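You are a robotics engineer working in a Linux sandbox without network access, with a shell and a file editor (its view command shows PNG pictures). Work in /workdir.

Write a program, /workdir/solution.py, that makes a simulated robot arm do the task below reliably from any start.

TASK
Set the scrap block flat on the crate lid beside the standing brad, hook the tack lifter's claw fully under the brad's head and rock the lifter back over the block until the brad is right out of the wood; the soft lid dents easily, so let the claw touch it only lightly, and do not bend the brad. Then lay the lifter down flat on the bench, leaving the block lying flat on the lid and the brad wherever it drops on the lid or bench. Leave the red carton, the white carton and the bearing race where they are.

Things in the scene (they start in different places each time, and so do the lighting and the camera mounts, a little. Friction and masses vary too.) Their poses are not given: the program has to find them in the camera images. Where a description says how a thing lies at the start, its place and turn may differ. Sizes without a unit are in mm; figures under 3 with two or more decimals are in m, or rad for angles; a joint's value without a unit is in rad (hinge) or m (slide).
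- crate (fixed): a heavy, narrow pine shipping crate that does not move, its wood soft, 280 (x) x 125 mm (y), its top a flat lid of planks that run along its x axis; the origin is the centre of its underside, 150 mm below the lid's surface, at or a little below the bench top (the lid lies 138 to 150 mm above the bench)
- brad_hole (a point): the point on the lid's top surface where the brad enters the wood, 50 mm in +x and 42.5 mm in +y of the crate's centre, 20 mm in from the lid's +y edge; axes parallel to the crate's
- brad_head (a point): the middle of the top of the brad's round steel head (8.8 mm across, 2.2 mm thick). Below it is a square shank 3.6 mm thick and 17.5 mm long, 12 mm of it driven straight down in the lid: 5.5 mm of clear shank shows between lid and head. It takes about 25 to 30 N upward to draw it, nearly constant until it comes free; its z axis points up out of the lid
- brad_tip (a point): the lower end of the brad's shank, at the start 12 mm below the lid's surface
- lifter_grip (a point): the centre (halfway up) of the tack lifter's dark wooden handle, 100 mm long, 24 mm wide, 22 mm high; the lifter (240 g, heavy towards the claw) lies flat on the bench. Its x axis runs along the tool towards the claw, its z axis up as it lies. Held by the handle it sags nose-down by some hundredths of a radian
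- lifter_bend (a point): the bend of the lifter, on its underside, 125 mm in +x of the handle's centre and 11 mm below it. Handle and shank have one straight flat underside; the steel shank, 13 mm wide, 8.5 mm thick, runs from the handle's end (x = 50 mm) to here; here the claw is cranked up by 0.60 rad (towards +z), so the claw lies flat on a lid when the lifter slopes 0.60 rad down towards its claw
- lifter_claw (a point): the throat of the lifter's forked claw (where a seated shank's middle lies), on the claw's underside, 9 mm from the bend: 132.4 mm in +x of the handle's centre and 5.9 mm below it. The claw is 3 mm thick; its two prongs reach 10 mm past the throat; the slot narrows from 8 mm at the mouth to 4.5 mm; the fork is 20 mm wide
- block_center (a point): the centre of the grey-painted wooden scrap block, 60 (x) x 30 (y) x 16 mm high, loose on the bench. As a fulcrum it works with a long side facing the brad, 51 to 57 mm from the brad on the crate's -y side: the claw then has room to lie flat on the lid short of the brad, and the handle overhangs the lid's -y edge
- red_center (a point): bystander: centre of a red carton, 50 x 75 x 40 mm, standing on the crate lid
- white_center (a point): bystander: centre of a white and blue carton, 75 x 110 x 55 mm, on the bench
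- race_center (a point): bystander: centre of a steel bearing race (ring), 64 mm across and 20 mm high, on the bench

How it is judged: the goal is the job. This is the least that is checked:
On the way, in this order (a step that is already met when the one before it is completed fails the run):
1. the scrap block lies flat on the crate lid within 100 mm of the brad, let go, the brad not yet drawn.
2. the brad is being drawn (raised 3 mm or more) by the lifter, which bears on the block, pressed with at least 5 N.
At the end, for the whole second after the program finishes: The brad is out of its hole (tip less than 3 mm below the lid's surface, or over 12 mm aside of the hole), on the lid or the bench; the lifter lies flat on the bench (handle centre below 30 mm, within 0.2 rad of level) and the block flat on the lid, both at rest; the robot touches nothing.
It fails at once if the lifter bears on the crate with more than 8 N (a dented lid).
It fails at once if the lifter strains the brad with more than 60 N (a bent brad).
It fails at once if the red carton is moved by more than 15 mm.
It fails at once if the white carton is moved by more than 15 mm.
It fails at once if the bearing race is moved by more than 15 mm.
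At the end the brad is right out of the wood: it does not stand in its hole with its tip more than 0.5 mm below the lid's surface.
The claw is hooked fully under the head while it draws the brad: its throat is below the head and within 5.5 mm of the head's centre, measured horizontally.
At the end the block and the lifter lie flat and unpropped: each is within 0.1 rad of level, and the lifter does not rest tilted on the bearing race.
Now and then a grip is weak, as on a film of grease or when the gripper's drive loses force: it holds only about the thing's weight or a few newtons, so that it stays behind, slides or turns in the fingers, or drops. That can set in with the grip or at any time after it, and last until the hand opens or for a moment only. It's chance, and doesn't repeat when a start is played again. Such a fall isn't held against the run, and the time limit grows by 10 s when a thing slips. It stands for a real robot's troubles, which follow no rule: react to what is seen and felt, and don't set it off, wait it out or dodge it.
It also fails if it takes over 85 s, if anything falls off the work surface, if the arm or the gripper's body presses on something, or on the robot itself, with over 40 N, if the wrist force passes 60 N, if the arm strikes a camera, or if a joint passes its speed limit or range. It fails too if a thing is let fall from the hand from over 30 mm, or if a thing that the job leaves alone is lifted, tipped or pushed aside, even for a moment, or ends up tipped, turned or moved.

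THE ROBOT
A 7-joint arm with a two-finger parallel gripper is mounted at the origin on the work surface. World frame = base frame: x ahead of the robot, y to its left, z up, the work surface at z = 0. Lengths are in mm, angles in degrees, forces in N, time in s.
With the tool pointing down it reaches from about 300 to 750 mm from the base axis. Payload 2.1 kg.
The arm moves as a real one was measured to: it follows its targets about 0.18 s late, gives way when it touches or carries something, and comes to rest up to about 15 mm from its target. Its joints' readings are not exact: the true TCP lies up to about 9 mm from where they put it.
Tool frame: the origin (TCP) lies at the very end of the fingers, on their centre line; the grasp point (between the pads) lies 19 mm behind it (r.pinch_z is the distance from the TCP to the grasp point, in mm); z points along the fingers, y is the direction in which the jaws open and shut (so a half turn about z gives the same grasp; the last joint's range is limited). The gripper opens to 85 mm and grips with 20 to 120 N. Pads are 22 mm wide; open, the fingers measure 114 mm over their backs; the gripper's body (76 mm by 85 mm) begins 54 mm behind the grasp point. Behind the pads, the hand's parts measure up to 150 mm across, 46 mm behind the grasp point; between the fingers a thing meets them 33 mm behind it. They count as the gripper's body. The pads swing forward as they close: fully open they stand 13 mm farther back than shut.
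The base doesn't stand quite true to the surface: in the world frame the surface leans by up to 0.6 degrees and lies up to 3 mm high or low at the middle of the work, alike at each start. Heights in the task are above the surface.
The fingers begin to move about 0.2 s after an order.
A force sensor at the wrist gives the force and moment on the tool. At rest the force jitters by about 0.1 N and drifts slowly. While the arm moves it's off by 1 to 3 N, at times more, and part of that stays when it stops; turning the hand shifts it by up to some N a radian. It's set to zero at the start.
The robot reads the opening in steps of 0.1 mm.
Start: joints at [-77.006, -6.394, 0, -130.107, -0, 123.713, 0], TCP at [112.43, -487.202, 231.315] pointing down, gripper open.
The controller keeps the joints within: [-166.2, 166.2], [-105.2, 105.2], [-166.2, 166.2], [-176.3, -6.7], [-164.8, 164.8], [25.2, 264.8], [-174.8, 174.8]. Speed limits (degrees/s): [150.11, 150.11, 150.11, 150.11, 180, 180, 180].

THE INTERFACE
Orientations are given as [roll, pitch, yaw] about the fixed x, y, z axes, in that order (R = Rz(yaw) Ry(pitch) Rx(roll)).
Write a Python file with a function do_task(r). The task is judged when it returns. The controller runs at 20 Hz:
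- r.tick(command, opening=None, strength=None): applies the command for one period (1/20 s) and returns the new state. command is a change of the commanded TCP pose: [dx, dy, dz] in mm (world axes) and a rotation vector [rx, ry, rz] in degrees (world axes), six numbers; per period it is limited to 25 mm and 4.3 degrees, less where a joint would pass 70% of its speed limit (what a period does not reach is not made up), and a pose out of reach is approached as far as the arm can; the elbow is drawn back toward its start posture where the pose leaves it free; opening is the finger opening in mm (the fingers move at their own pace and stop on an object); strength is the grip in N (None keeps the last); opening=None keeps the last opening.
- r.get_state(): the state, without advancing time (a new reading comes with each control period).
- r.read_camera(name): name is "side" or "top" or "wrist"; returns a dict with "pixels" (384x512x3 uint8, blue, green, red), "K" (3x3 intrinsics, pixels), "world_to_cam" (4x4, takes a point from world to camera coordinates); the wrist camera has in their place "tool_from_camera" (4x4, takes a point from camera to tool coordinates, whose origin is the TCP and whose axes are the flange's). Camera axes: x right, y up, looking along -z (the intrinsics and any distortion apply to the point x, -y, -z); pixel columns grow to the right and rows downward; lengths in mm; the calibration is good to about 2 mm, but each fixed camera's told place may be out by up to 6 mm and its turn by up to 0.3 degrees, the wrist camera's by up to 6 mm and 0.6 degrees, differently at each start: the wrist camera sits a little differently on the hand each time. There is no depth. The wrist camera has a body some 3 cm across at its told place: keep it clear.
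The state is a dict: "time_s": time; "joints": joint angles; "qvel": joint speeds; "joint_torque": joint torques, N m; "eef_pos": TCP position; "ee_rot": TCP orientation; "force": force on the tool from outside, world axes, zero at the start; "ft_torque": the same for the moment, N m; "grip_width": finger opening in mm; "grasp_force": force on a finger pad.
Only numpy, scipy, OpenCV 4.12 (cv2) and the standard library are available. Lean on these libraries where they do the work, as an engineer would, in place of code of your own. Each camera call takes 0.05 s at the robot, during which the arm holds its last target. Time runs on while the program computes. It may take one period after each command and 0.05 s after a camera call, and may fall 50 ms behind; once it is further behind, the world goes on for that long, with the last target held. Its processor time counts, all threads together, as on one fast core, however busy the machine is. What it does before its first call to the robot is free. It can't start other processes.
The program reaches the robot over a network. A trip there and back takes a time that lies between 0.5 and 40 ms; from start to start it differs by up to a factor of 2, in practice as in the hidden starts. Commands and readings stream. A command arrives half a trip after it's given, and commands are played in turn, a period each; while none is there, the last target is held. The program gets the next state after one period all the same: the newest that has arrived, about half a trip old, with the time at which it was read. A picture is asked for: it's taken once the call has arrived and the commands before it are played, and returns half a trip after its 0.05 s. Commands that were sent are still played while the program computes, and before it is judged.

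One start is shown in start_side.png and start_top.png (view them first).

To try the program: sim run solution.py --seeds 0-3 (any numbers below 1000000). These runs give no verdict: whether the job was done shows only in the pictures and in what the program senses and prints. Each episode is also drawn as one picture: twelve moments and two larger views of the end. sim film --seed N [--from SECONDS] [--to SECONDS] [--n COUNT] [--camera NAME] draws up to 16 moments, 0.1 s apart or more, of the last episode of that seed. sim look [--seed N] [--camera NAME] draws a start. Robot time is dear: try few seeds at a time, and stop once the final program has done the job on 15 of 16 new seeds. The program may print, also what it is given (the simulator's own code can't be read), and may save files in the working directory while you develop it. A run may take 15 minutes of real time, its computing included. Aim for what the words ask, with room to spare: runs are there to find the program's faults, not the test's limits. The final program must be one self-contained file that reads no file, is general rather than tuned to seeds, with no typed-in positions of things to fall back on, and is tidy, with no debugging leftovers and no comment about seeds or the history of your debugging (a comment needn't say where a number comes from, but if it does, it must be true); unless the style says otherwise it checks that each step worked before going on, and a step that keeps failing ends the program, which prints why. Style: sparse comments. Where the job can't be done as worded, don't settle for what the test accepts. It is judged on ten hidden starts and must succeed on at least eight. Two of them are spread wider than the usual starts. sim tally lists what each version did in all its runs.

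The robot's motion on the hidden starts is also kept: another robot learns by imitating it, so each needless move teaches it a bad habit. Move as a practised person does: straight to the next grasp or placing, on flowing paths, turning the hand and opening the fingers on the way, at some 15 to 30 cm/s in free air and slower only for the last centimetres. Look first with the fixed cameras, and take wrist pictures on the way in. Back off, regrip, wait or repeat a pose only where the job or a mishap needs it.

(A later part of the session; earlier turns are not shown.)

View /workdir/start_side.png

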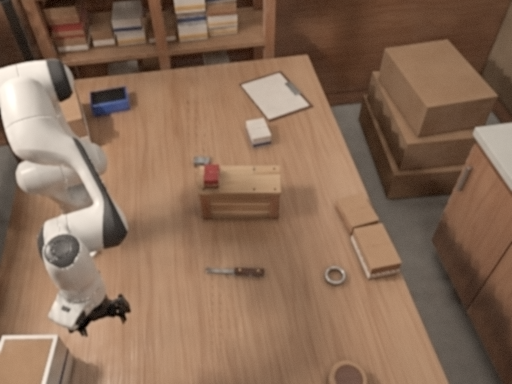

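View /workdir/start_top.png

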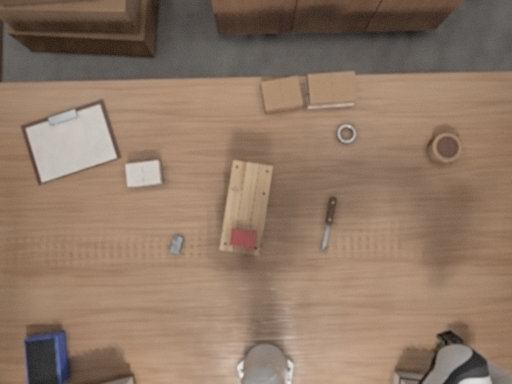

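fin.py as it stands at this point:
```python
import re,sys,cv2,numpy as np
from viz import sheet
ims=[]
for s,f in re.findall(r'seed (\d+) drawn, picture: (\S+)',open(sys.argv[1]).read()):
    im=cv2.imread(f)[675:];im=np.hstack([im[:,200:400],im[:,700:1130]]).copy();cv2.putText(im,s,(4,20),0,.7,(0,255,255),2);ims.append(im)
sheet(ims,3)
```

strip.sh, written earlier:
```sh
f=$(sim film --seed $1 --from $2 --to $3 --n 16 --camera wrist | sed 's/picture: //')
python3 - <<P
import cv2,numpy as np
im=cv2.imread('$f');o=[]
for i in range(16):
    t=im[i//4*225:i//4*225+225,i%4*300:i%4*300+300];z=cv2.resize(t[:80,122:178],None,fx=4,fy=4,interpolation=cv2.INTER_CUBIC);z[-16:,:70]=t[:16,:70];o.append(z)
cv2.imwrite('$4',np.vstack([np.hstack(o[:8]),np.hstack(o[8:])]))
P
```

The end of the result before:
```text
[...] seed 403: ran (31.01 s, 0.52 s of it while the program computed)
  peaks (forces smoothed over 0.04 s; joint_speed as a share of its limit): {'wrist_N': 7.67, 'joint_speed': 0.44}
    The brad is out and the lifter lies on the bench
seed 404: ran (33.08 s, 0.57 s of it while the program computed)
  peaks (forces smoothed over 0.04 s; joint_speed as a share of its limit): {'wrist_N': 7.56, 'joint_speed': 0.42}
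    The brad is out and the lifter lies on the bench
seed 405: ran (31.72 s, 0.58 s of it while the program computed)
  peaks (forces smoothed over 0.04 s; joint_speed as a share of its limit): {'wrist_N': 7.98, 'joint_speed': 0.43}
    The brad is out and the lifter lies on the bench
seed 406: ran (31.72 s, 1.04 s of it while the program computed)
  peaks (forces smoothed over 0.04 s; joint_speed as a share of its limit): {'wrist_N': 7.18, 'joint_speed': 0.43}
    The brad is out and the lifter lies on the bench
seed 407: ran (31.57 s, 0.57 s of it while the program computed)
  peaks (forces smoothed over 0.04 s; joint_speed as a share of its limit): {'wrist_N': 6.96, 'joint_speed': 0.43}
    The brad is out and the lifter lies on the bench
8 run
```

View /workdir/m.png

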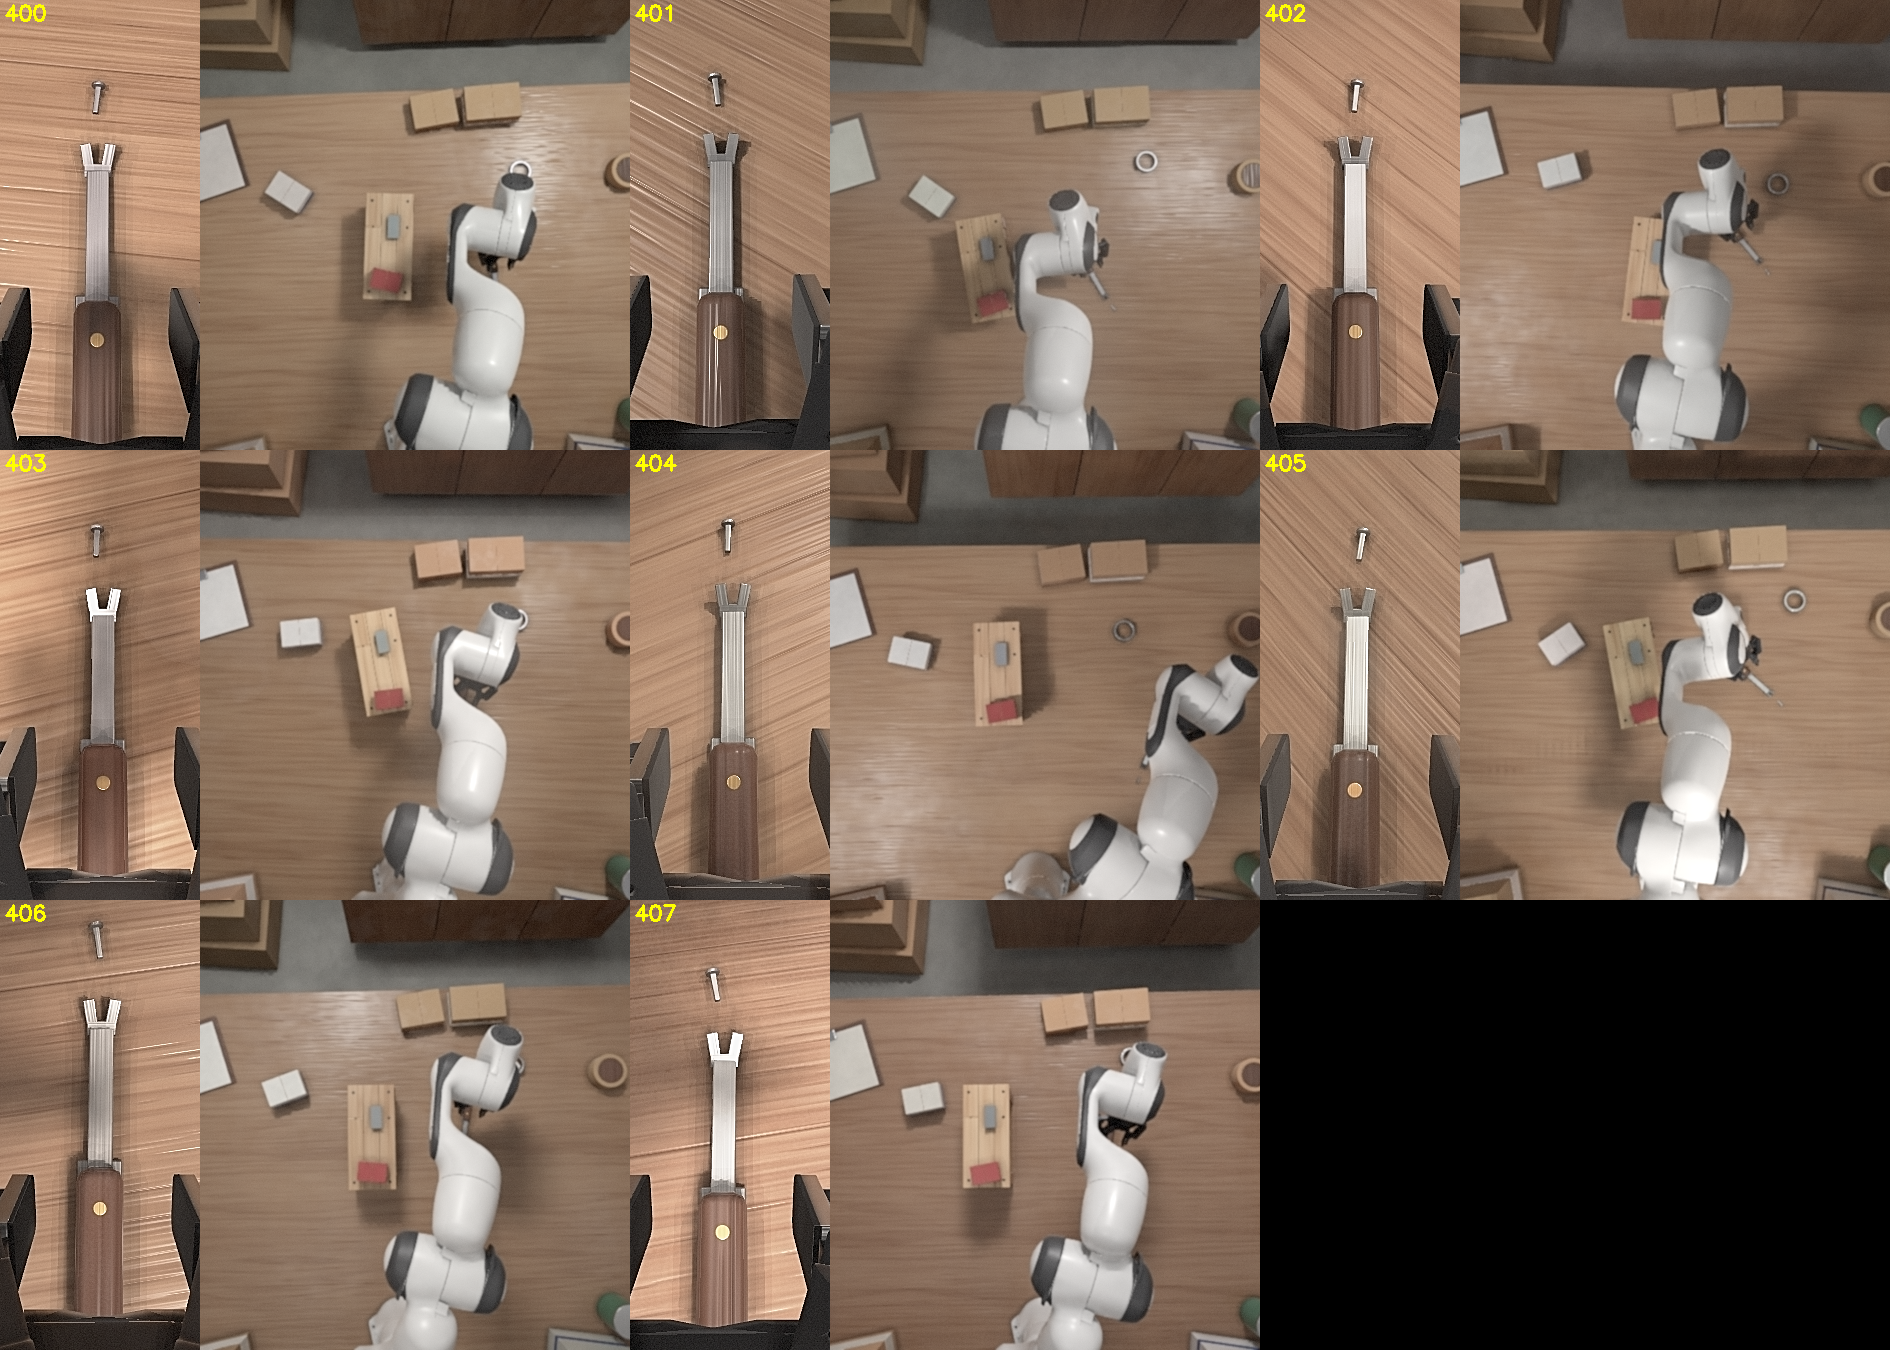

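```bash
cd /workdir && sim run solution.py --seeds 408-415 | tee f2.txt | grep -v "drawn\|printed"; python3 fin.py f2.txt; sim tally | tail -6; grep -n "#\|print(\|open(" solution.py
```

View /workdir/m.png

```text
seed 408: ran (32.22 s, 0.57 s of it while the program computed)
  peaks (forces smoothed over 0.04 s; joint_speed as a share of its limit): {'wrist_N': 7.99, 'joint_speed': 0.45}
    The brad is out and the lifter lies on the bench
seed 409: ran (31.97 s, 0.83 s of it while the program computed)
  peaks (forces smoothed over 0.04 s; joint_speed as a share of its limit): {'wrist_N': 7.18, 'joint_speed': 0.43}
    The brad is out and the lifter lies on the bench
seed 410: ran (38.16 s, 0.43 s of it while the program computed)
  peaks (forces smoothed over 0.04 s; joint_speed as a share of its limit): {'wrist_N': 7.76, 'joint_speed': 0.45}
    The brad is caught in the fork
    The brad is out and the lifter lies on the bench
seed 411: ran (32.35 s, 0.53 s of it while the program computed)
  peaks (forces smoothed over 0.04 s; joint_speed as a share of its limit): {'wrist_N': 7.58, 'joint_speed': 0.46}
    The brad is out and the lifter lies on the bench
seed 412: ran (30.86 s, 0.6 s of it while the program computed)
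  peaks (forces smoothed over 0.04 s; joint_speed as a share of its limit): {'wrist_N': 7.43, 'joint_speed': 0.43}
    The brad is out and the lifter lies on the bench
seed 413: ran (32.93 s, 0.79 s of it while the program computed)
  peaks (forces smoothed over 0.04 s; joint_speed as a share of its limit): {'wrist_N': 6.24, 'joint_speed': 0.47}
    The brad is out and the lifter lies on the bench
seed 414: ran (32.82 s, 0.63 s of it while the program computed)
  peaks (forces smoothed over 0.04 s; joint_speed as a share of its limit): {'wrist_N': 7.14, 'joint_speed': 0.42}
    The brad is out and the lifter lies on the bench
seed 415: ran (32.33 s, 0.57 s of it while the program computed)
  peaks (forces smoothed over 0.04 s; joint_speed as a share of its limit): {'wrist_N': 7.1, 'joint_speed': 0.47}
    The brad is out and the lifter lies on the bench
8 run
version 23, x.py: 1 runs, on seeds 205; peak wrist force 9 N, highest fall 2 mm, largest shift of a thing to be left alone 0 mm
version 24, solution.py: 16 runs, on seeds 300-315; peak wrist force 31 N, highest fall 28 mm, largest shift of a thing to be left alone 0 mm
version 25, x.py: 1 runs, on seeds 312; peak wrist force 8 N, highest fall 2 mm, largest shift of a thing to be left alone 0 mm
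version 26, x.py: 3 runs, on seeds 309,314-315; peak wrist force 19 N, highest fall 2 mm, largest shift of a thing to be left alone 0 mm
version 27, x.py: 1 runs, on seeds 309; peak wrist force 8 N, highest fall 2 mm, largest shift of a thing to be left alone 0 mm
version 28, solution.py as it stands: 16 runs, on seeds 400-415; peak wrist force 8 N, highest fall 4 mm, largest shift of a thing to be left alone 0 mm
36:# ---------------------------------------------------------------- geometry
102:# ---------------------------------------------------------------- pictures
245:# ---------------------------------------------------------------- outlines in wrist pictures
377:# ---------------------------------------------------------------- the arm
432:        self.blend = 10  # periods over which the goals are smoothed
435:        self.push = np.zeros(6)  # force and moment to exert
436:        self.yielding = []  # axes along which the arm acts as a plain spring
511:        if np.linalg.norm(self.force) < 8:  # a trim at its limit in free air: the controller has cut a command short
589:# ---------------------------------------------------------------- the job
591:FULCRUM = 39.5  # from the brad to the block's near side: the shank meets the block before the claw meets the head
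599:SWEEP = 32.0  # how far the claw draws back to leave the brad on the bench
656:        del nails[1]  # a finger that hides this nail can pass for it
665:            print(f"Mishap: {mishap}")
678:        self.seat = None  # the block's pose on the lid
680:        self.held = None  # the gripped thing's pose in the hand
682:        self.rest = None  # the lifter's place on the bench
685:    # -------- seeing
788:    # -------- the block
863:    # -------- the lifter
1067:            print("The claw did not take the brad")
1189:            print("The brad is caught in the fork")
1193:                print("The brad still lies against the fork")
1203:        print("The brad is out and the lifter lies on the bench")
1205:        print(f"Stopped: {reason}")
```

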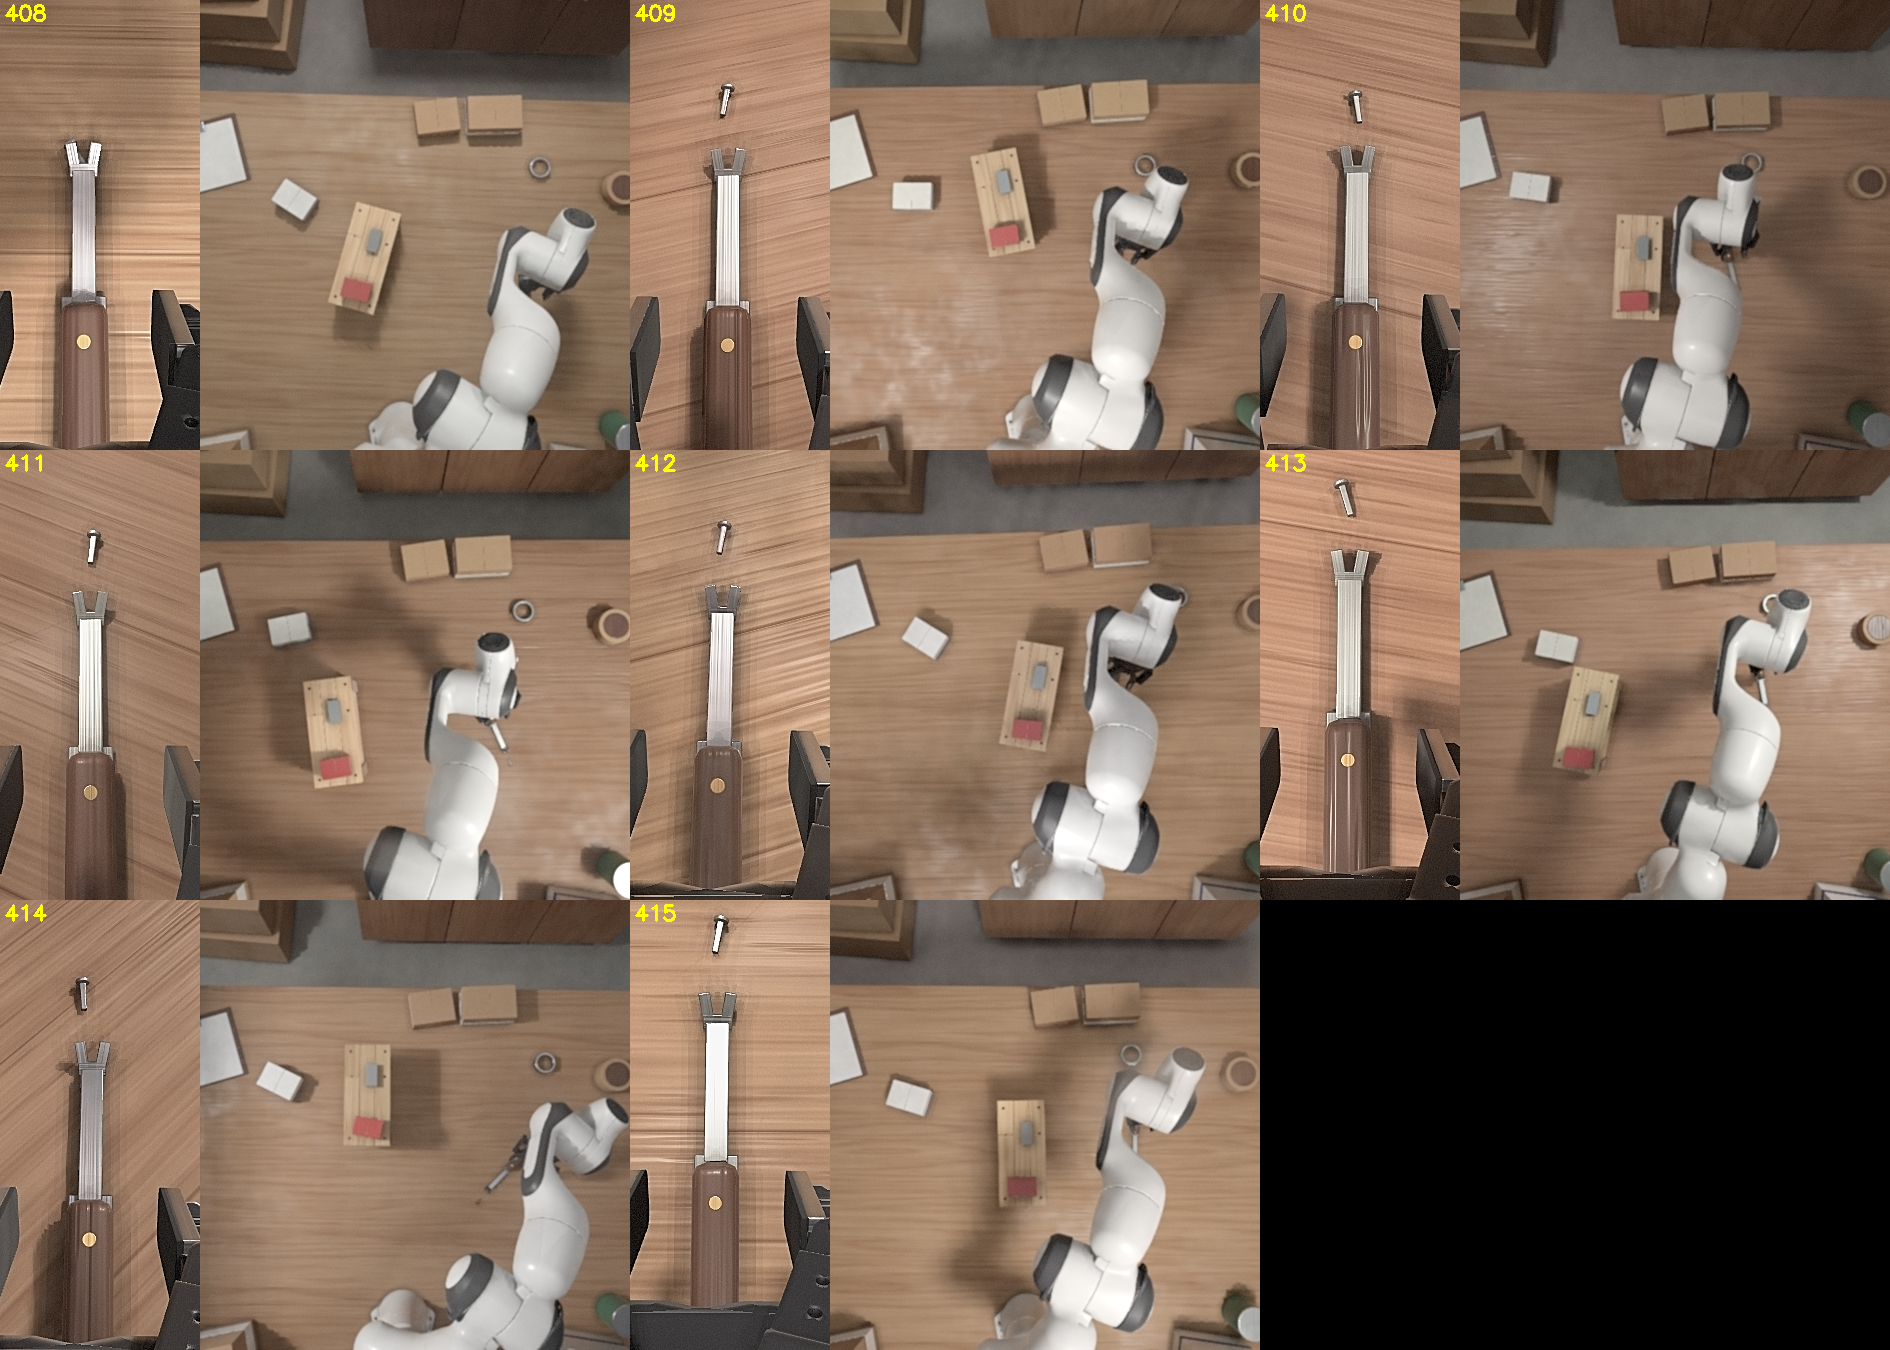

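```bash
cd /workdir && cp $(sim film --seed 408 --from 23 --to 27.5 --n 16 --camera wrist | sed 's/picture: //') a.png; python3 -c "
import cv2;cv2.imwrite('a.png',cv2.resize(cv2.imread('a.png'),None,fx=1.6,fy=1.6,interpolation=cv2.INTER_CUBIC))"
```

View /workdir/a.png

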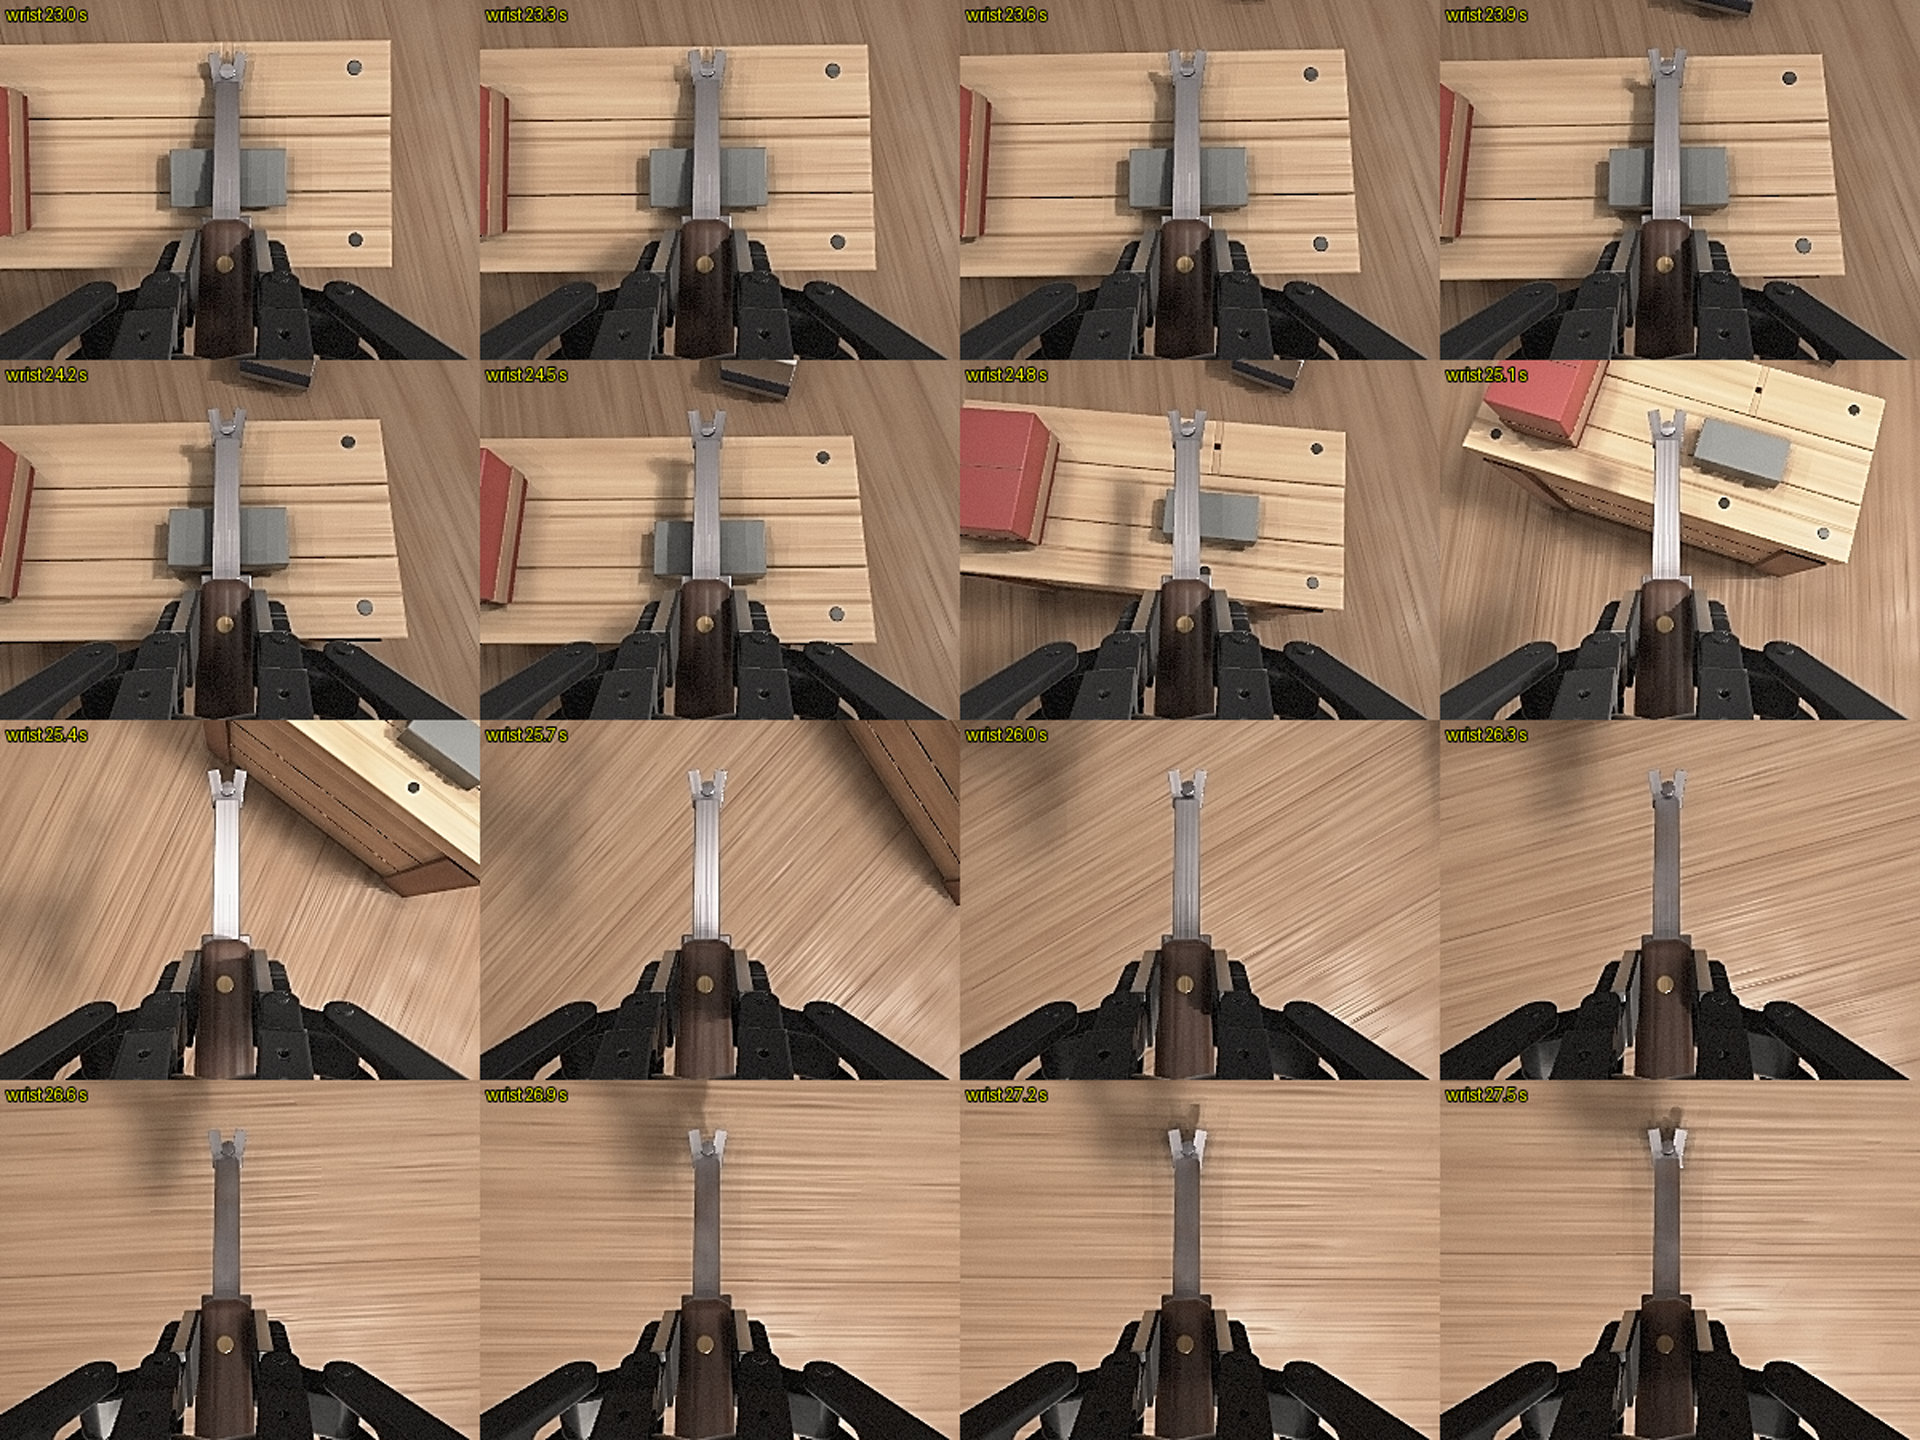

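```bash
cd /workdir && cp $(sim film --seed 408 --from 27.7 --to 32.2 --n 16 --camera wrist | sed 's/picture: //') a.png; python3 -c "
import cv2;cv2.imwrite('a.png',cv2.resize(cv2.imread('a.png'),None,fx=1.6,fy=1.6,interpolation=cv2.INTER_CUBIC))"; bash strip.sh 408 28 31.6 s1.png
```

View /workdir/a.png

View /workdir/s1.png

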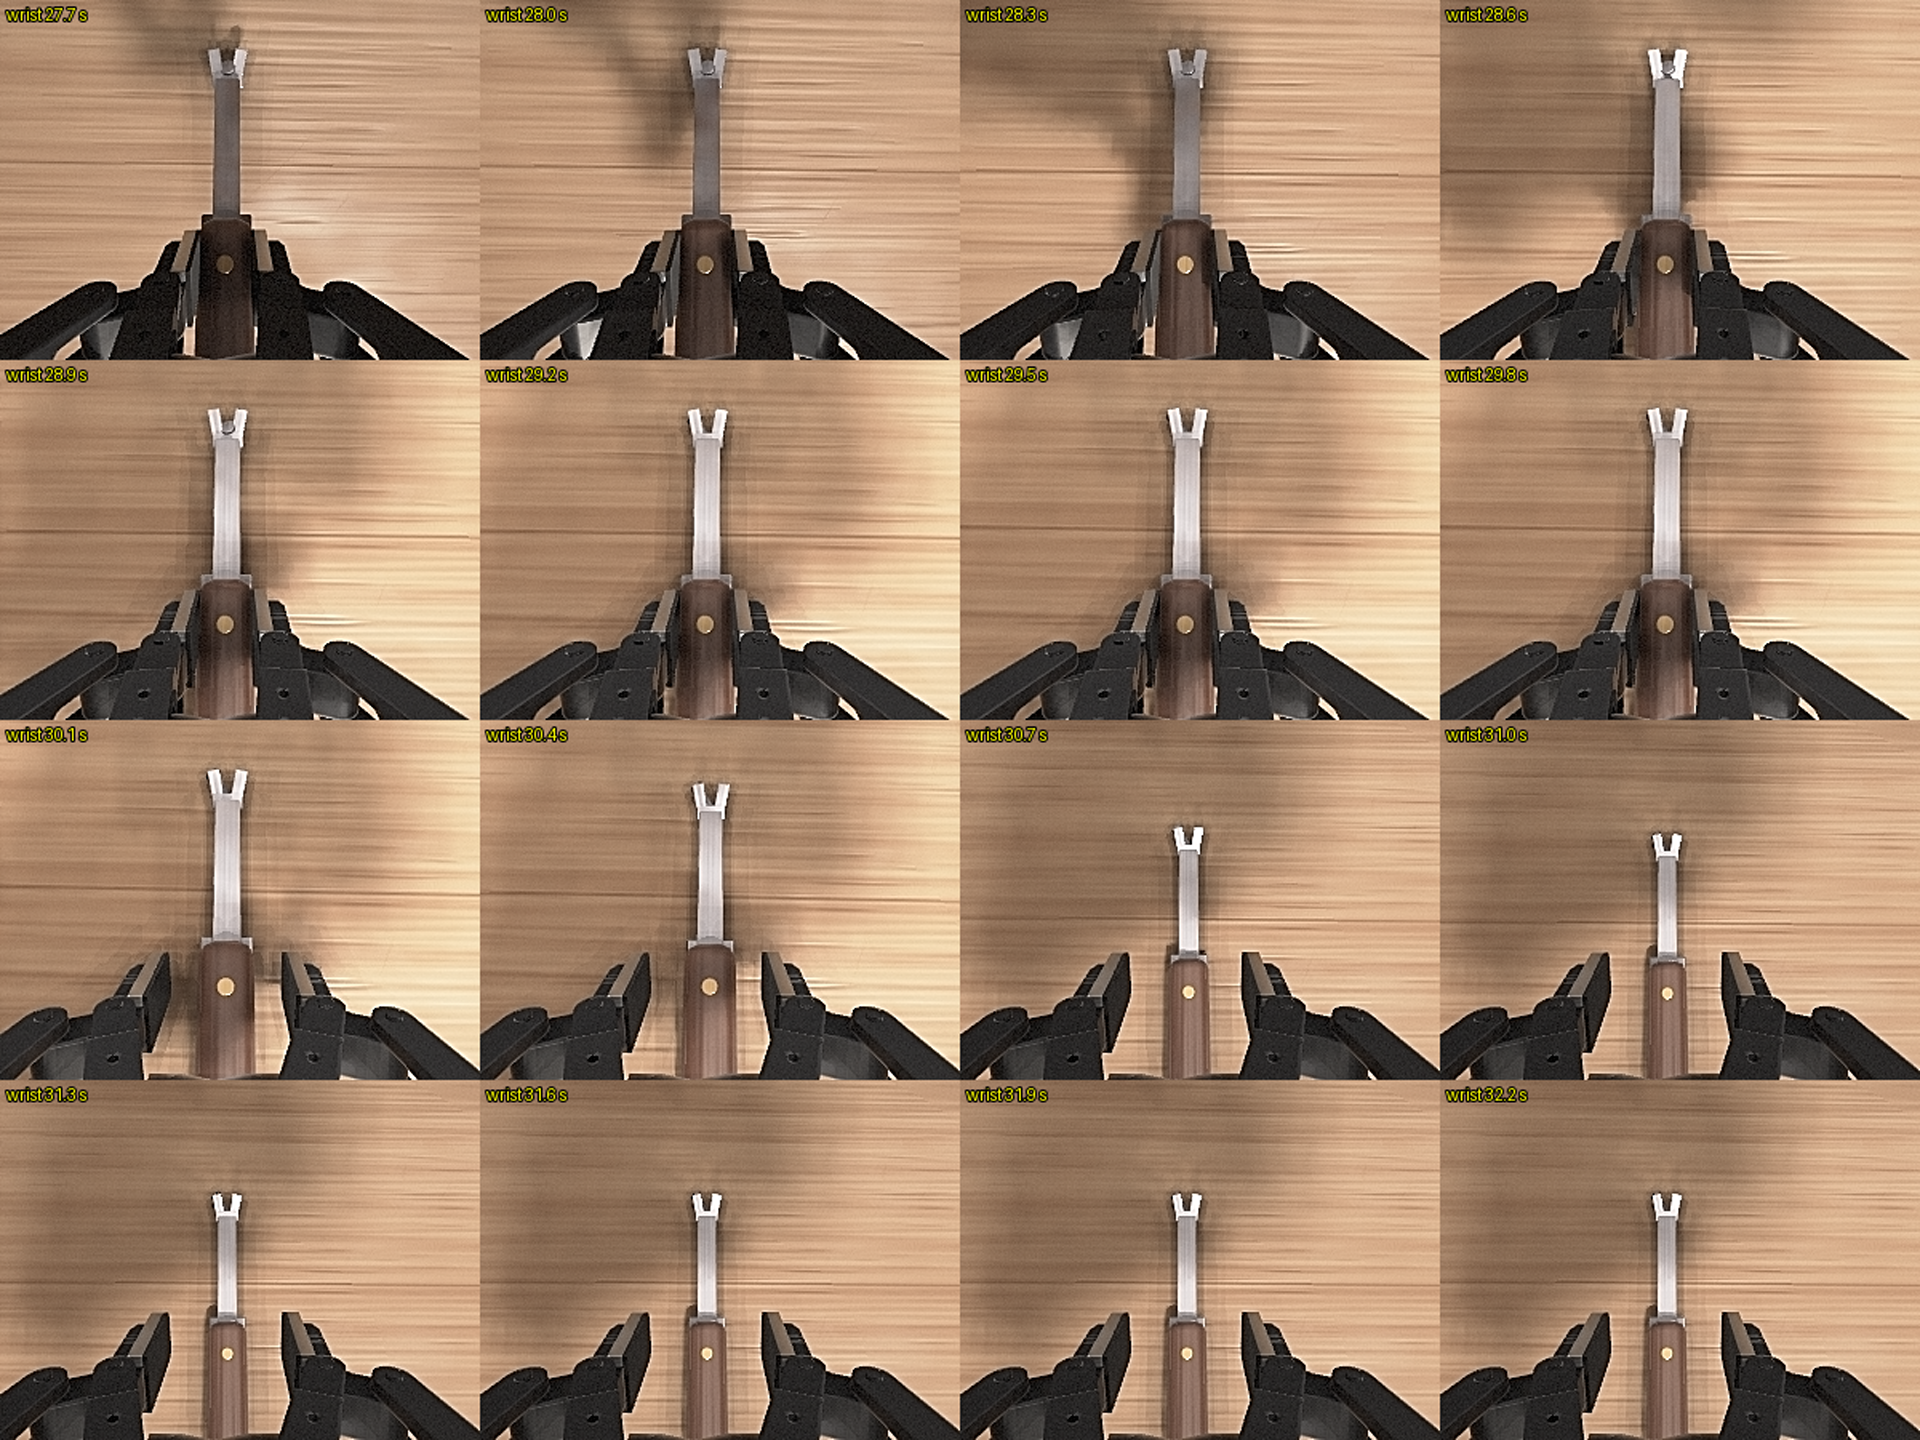

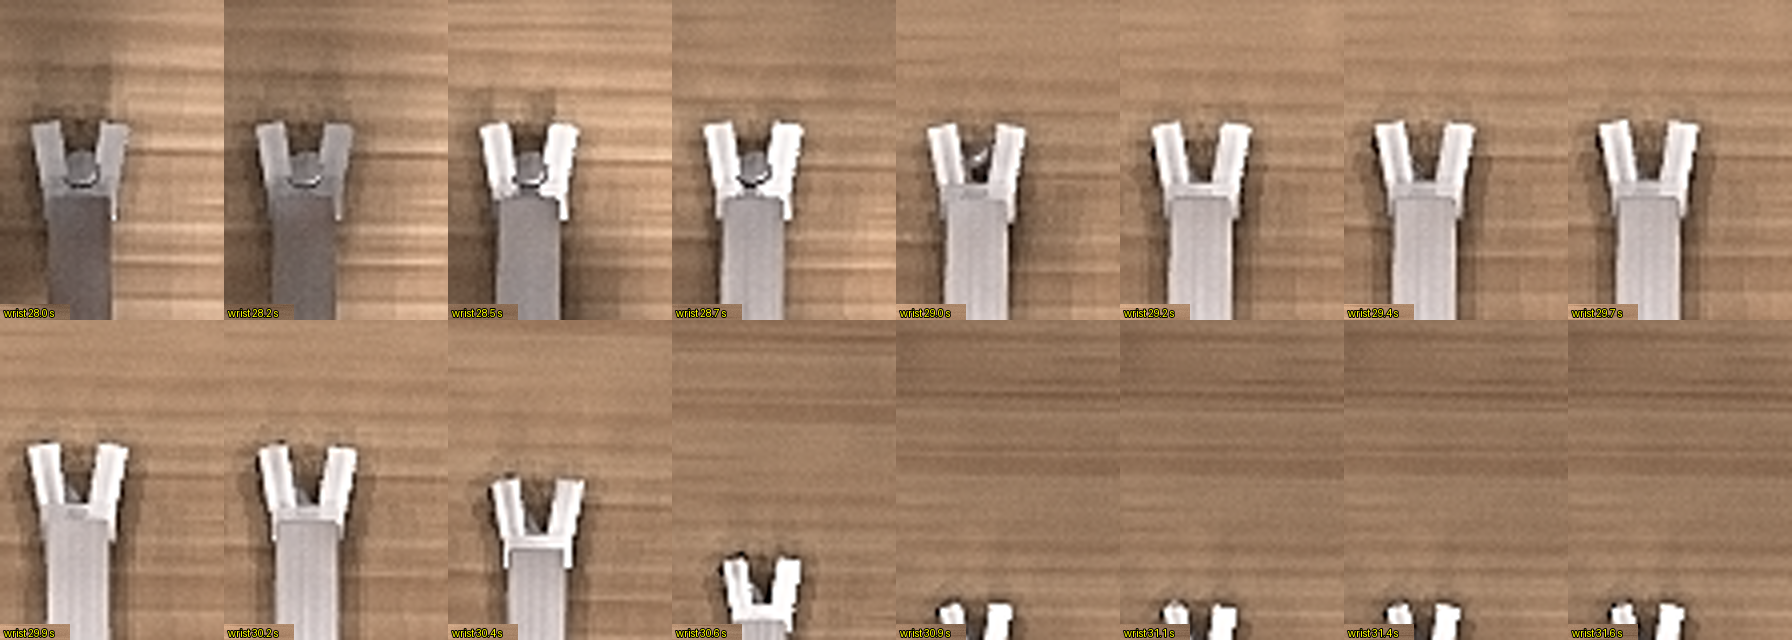

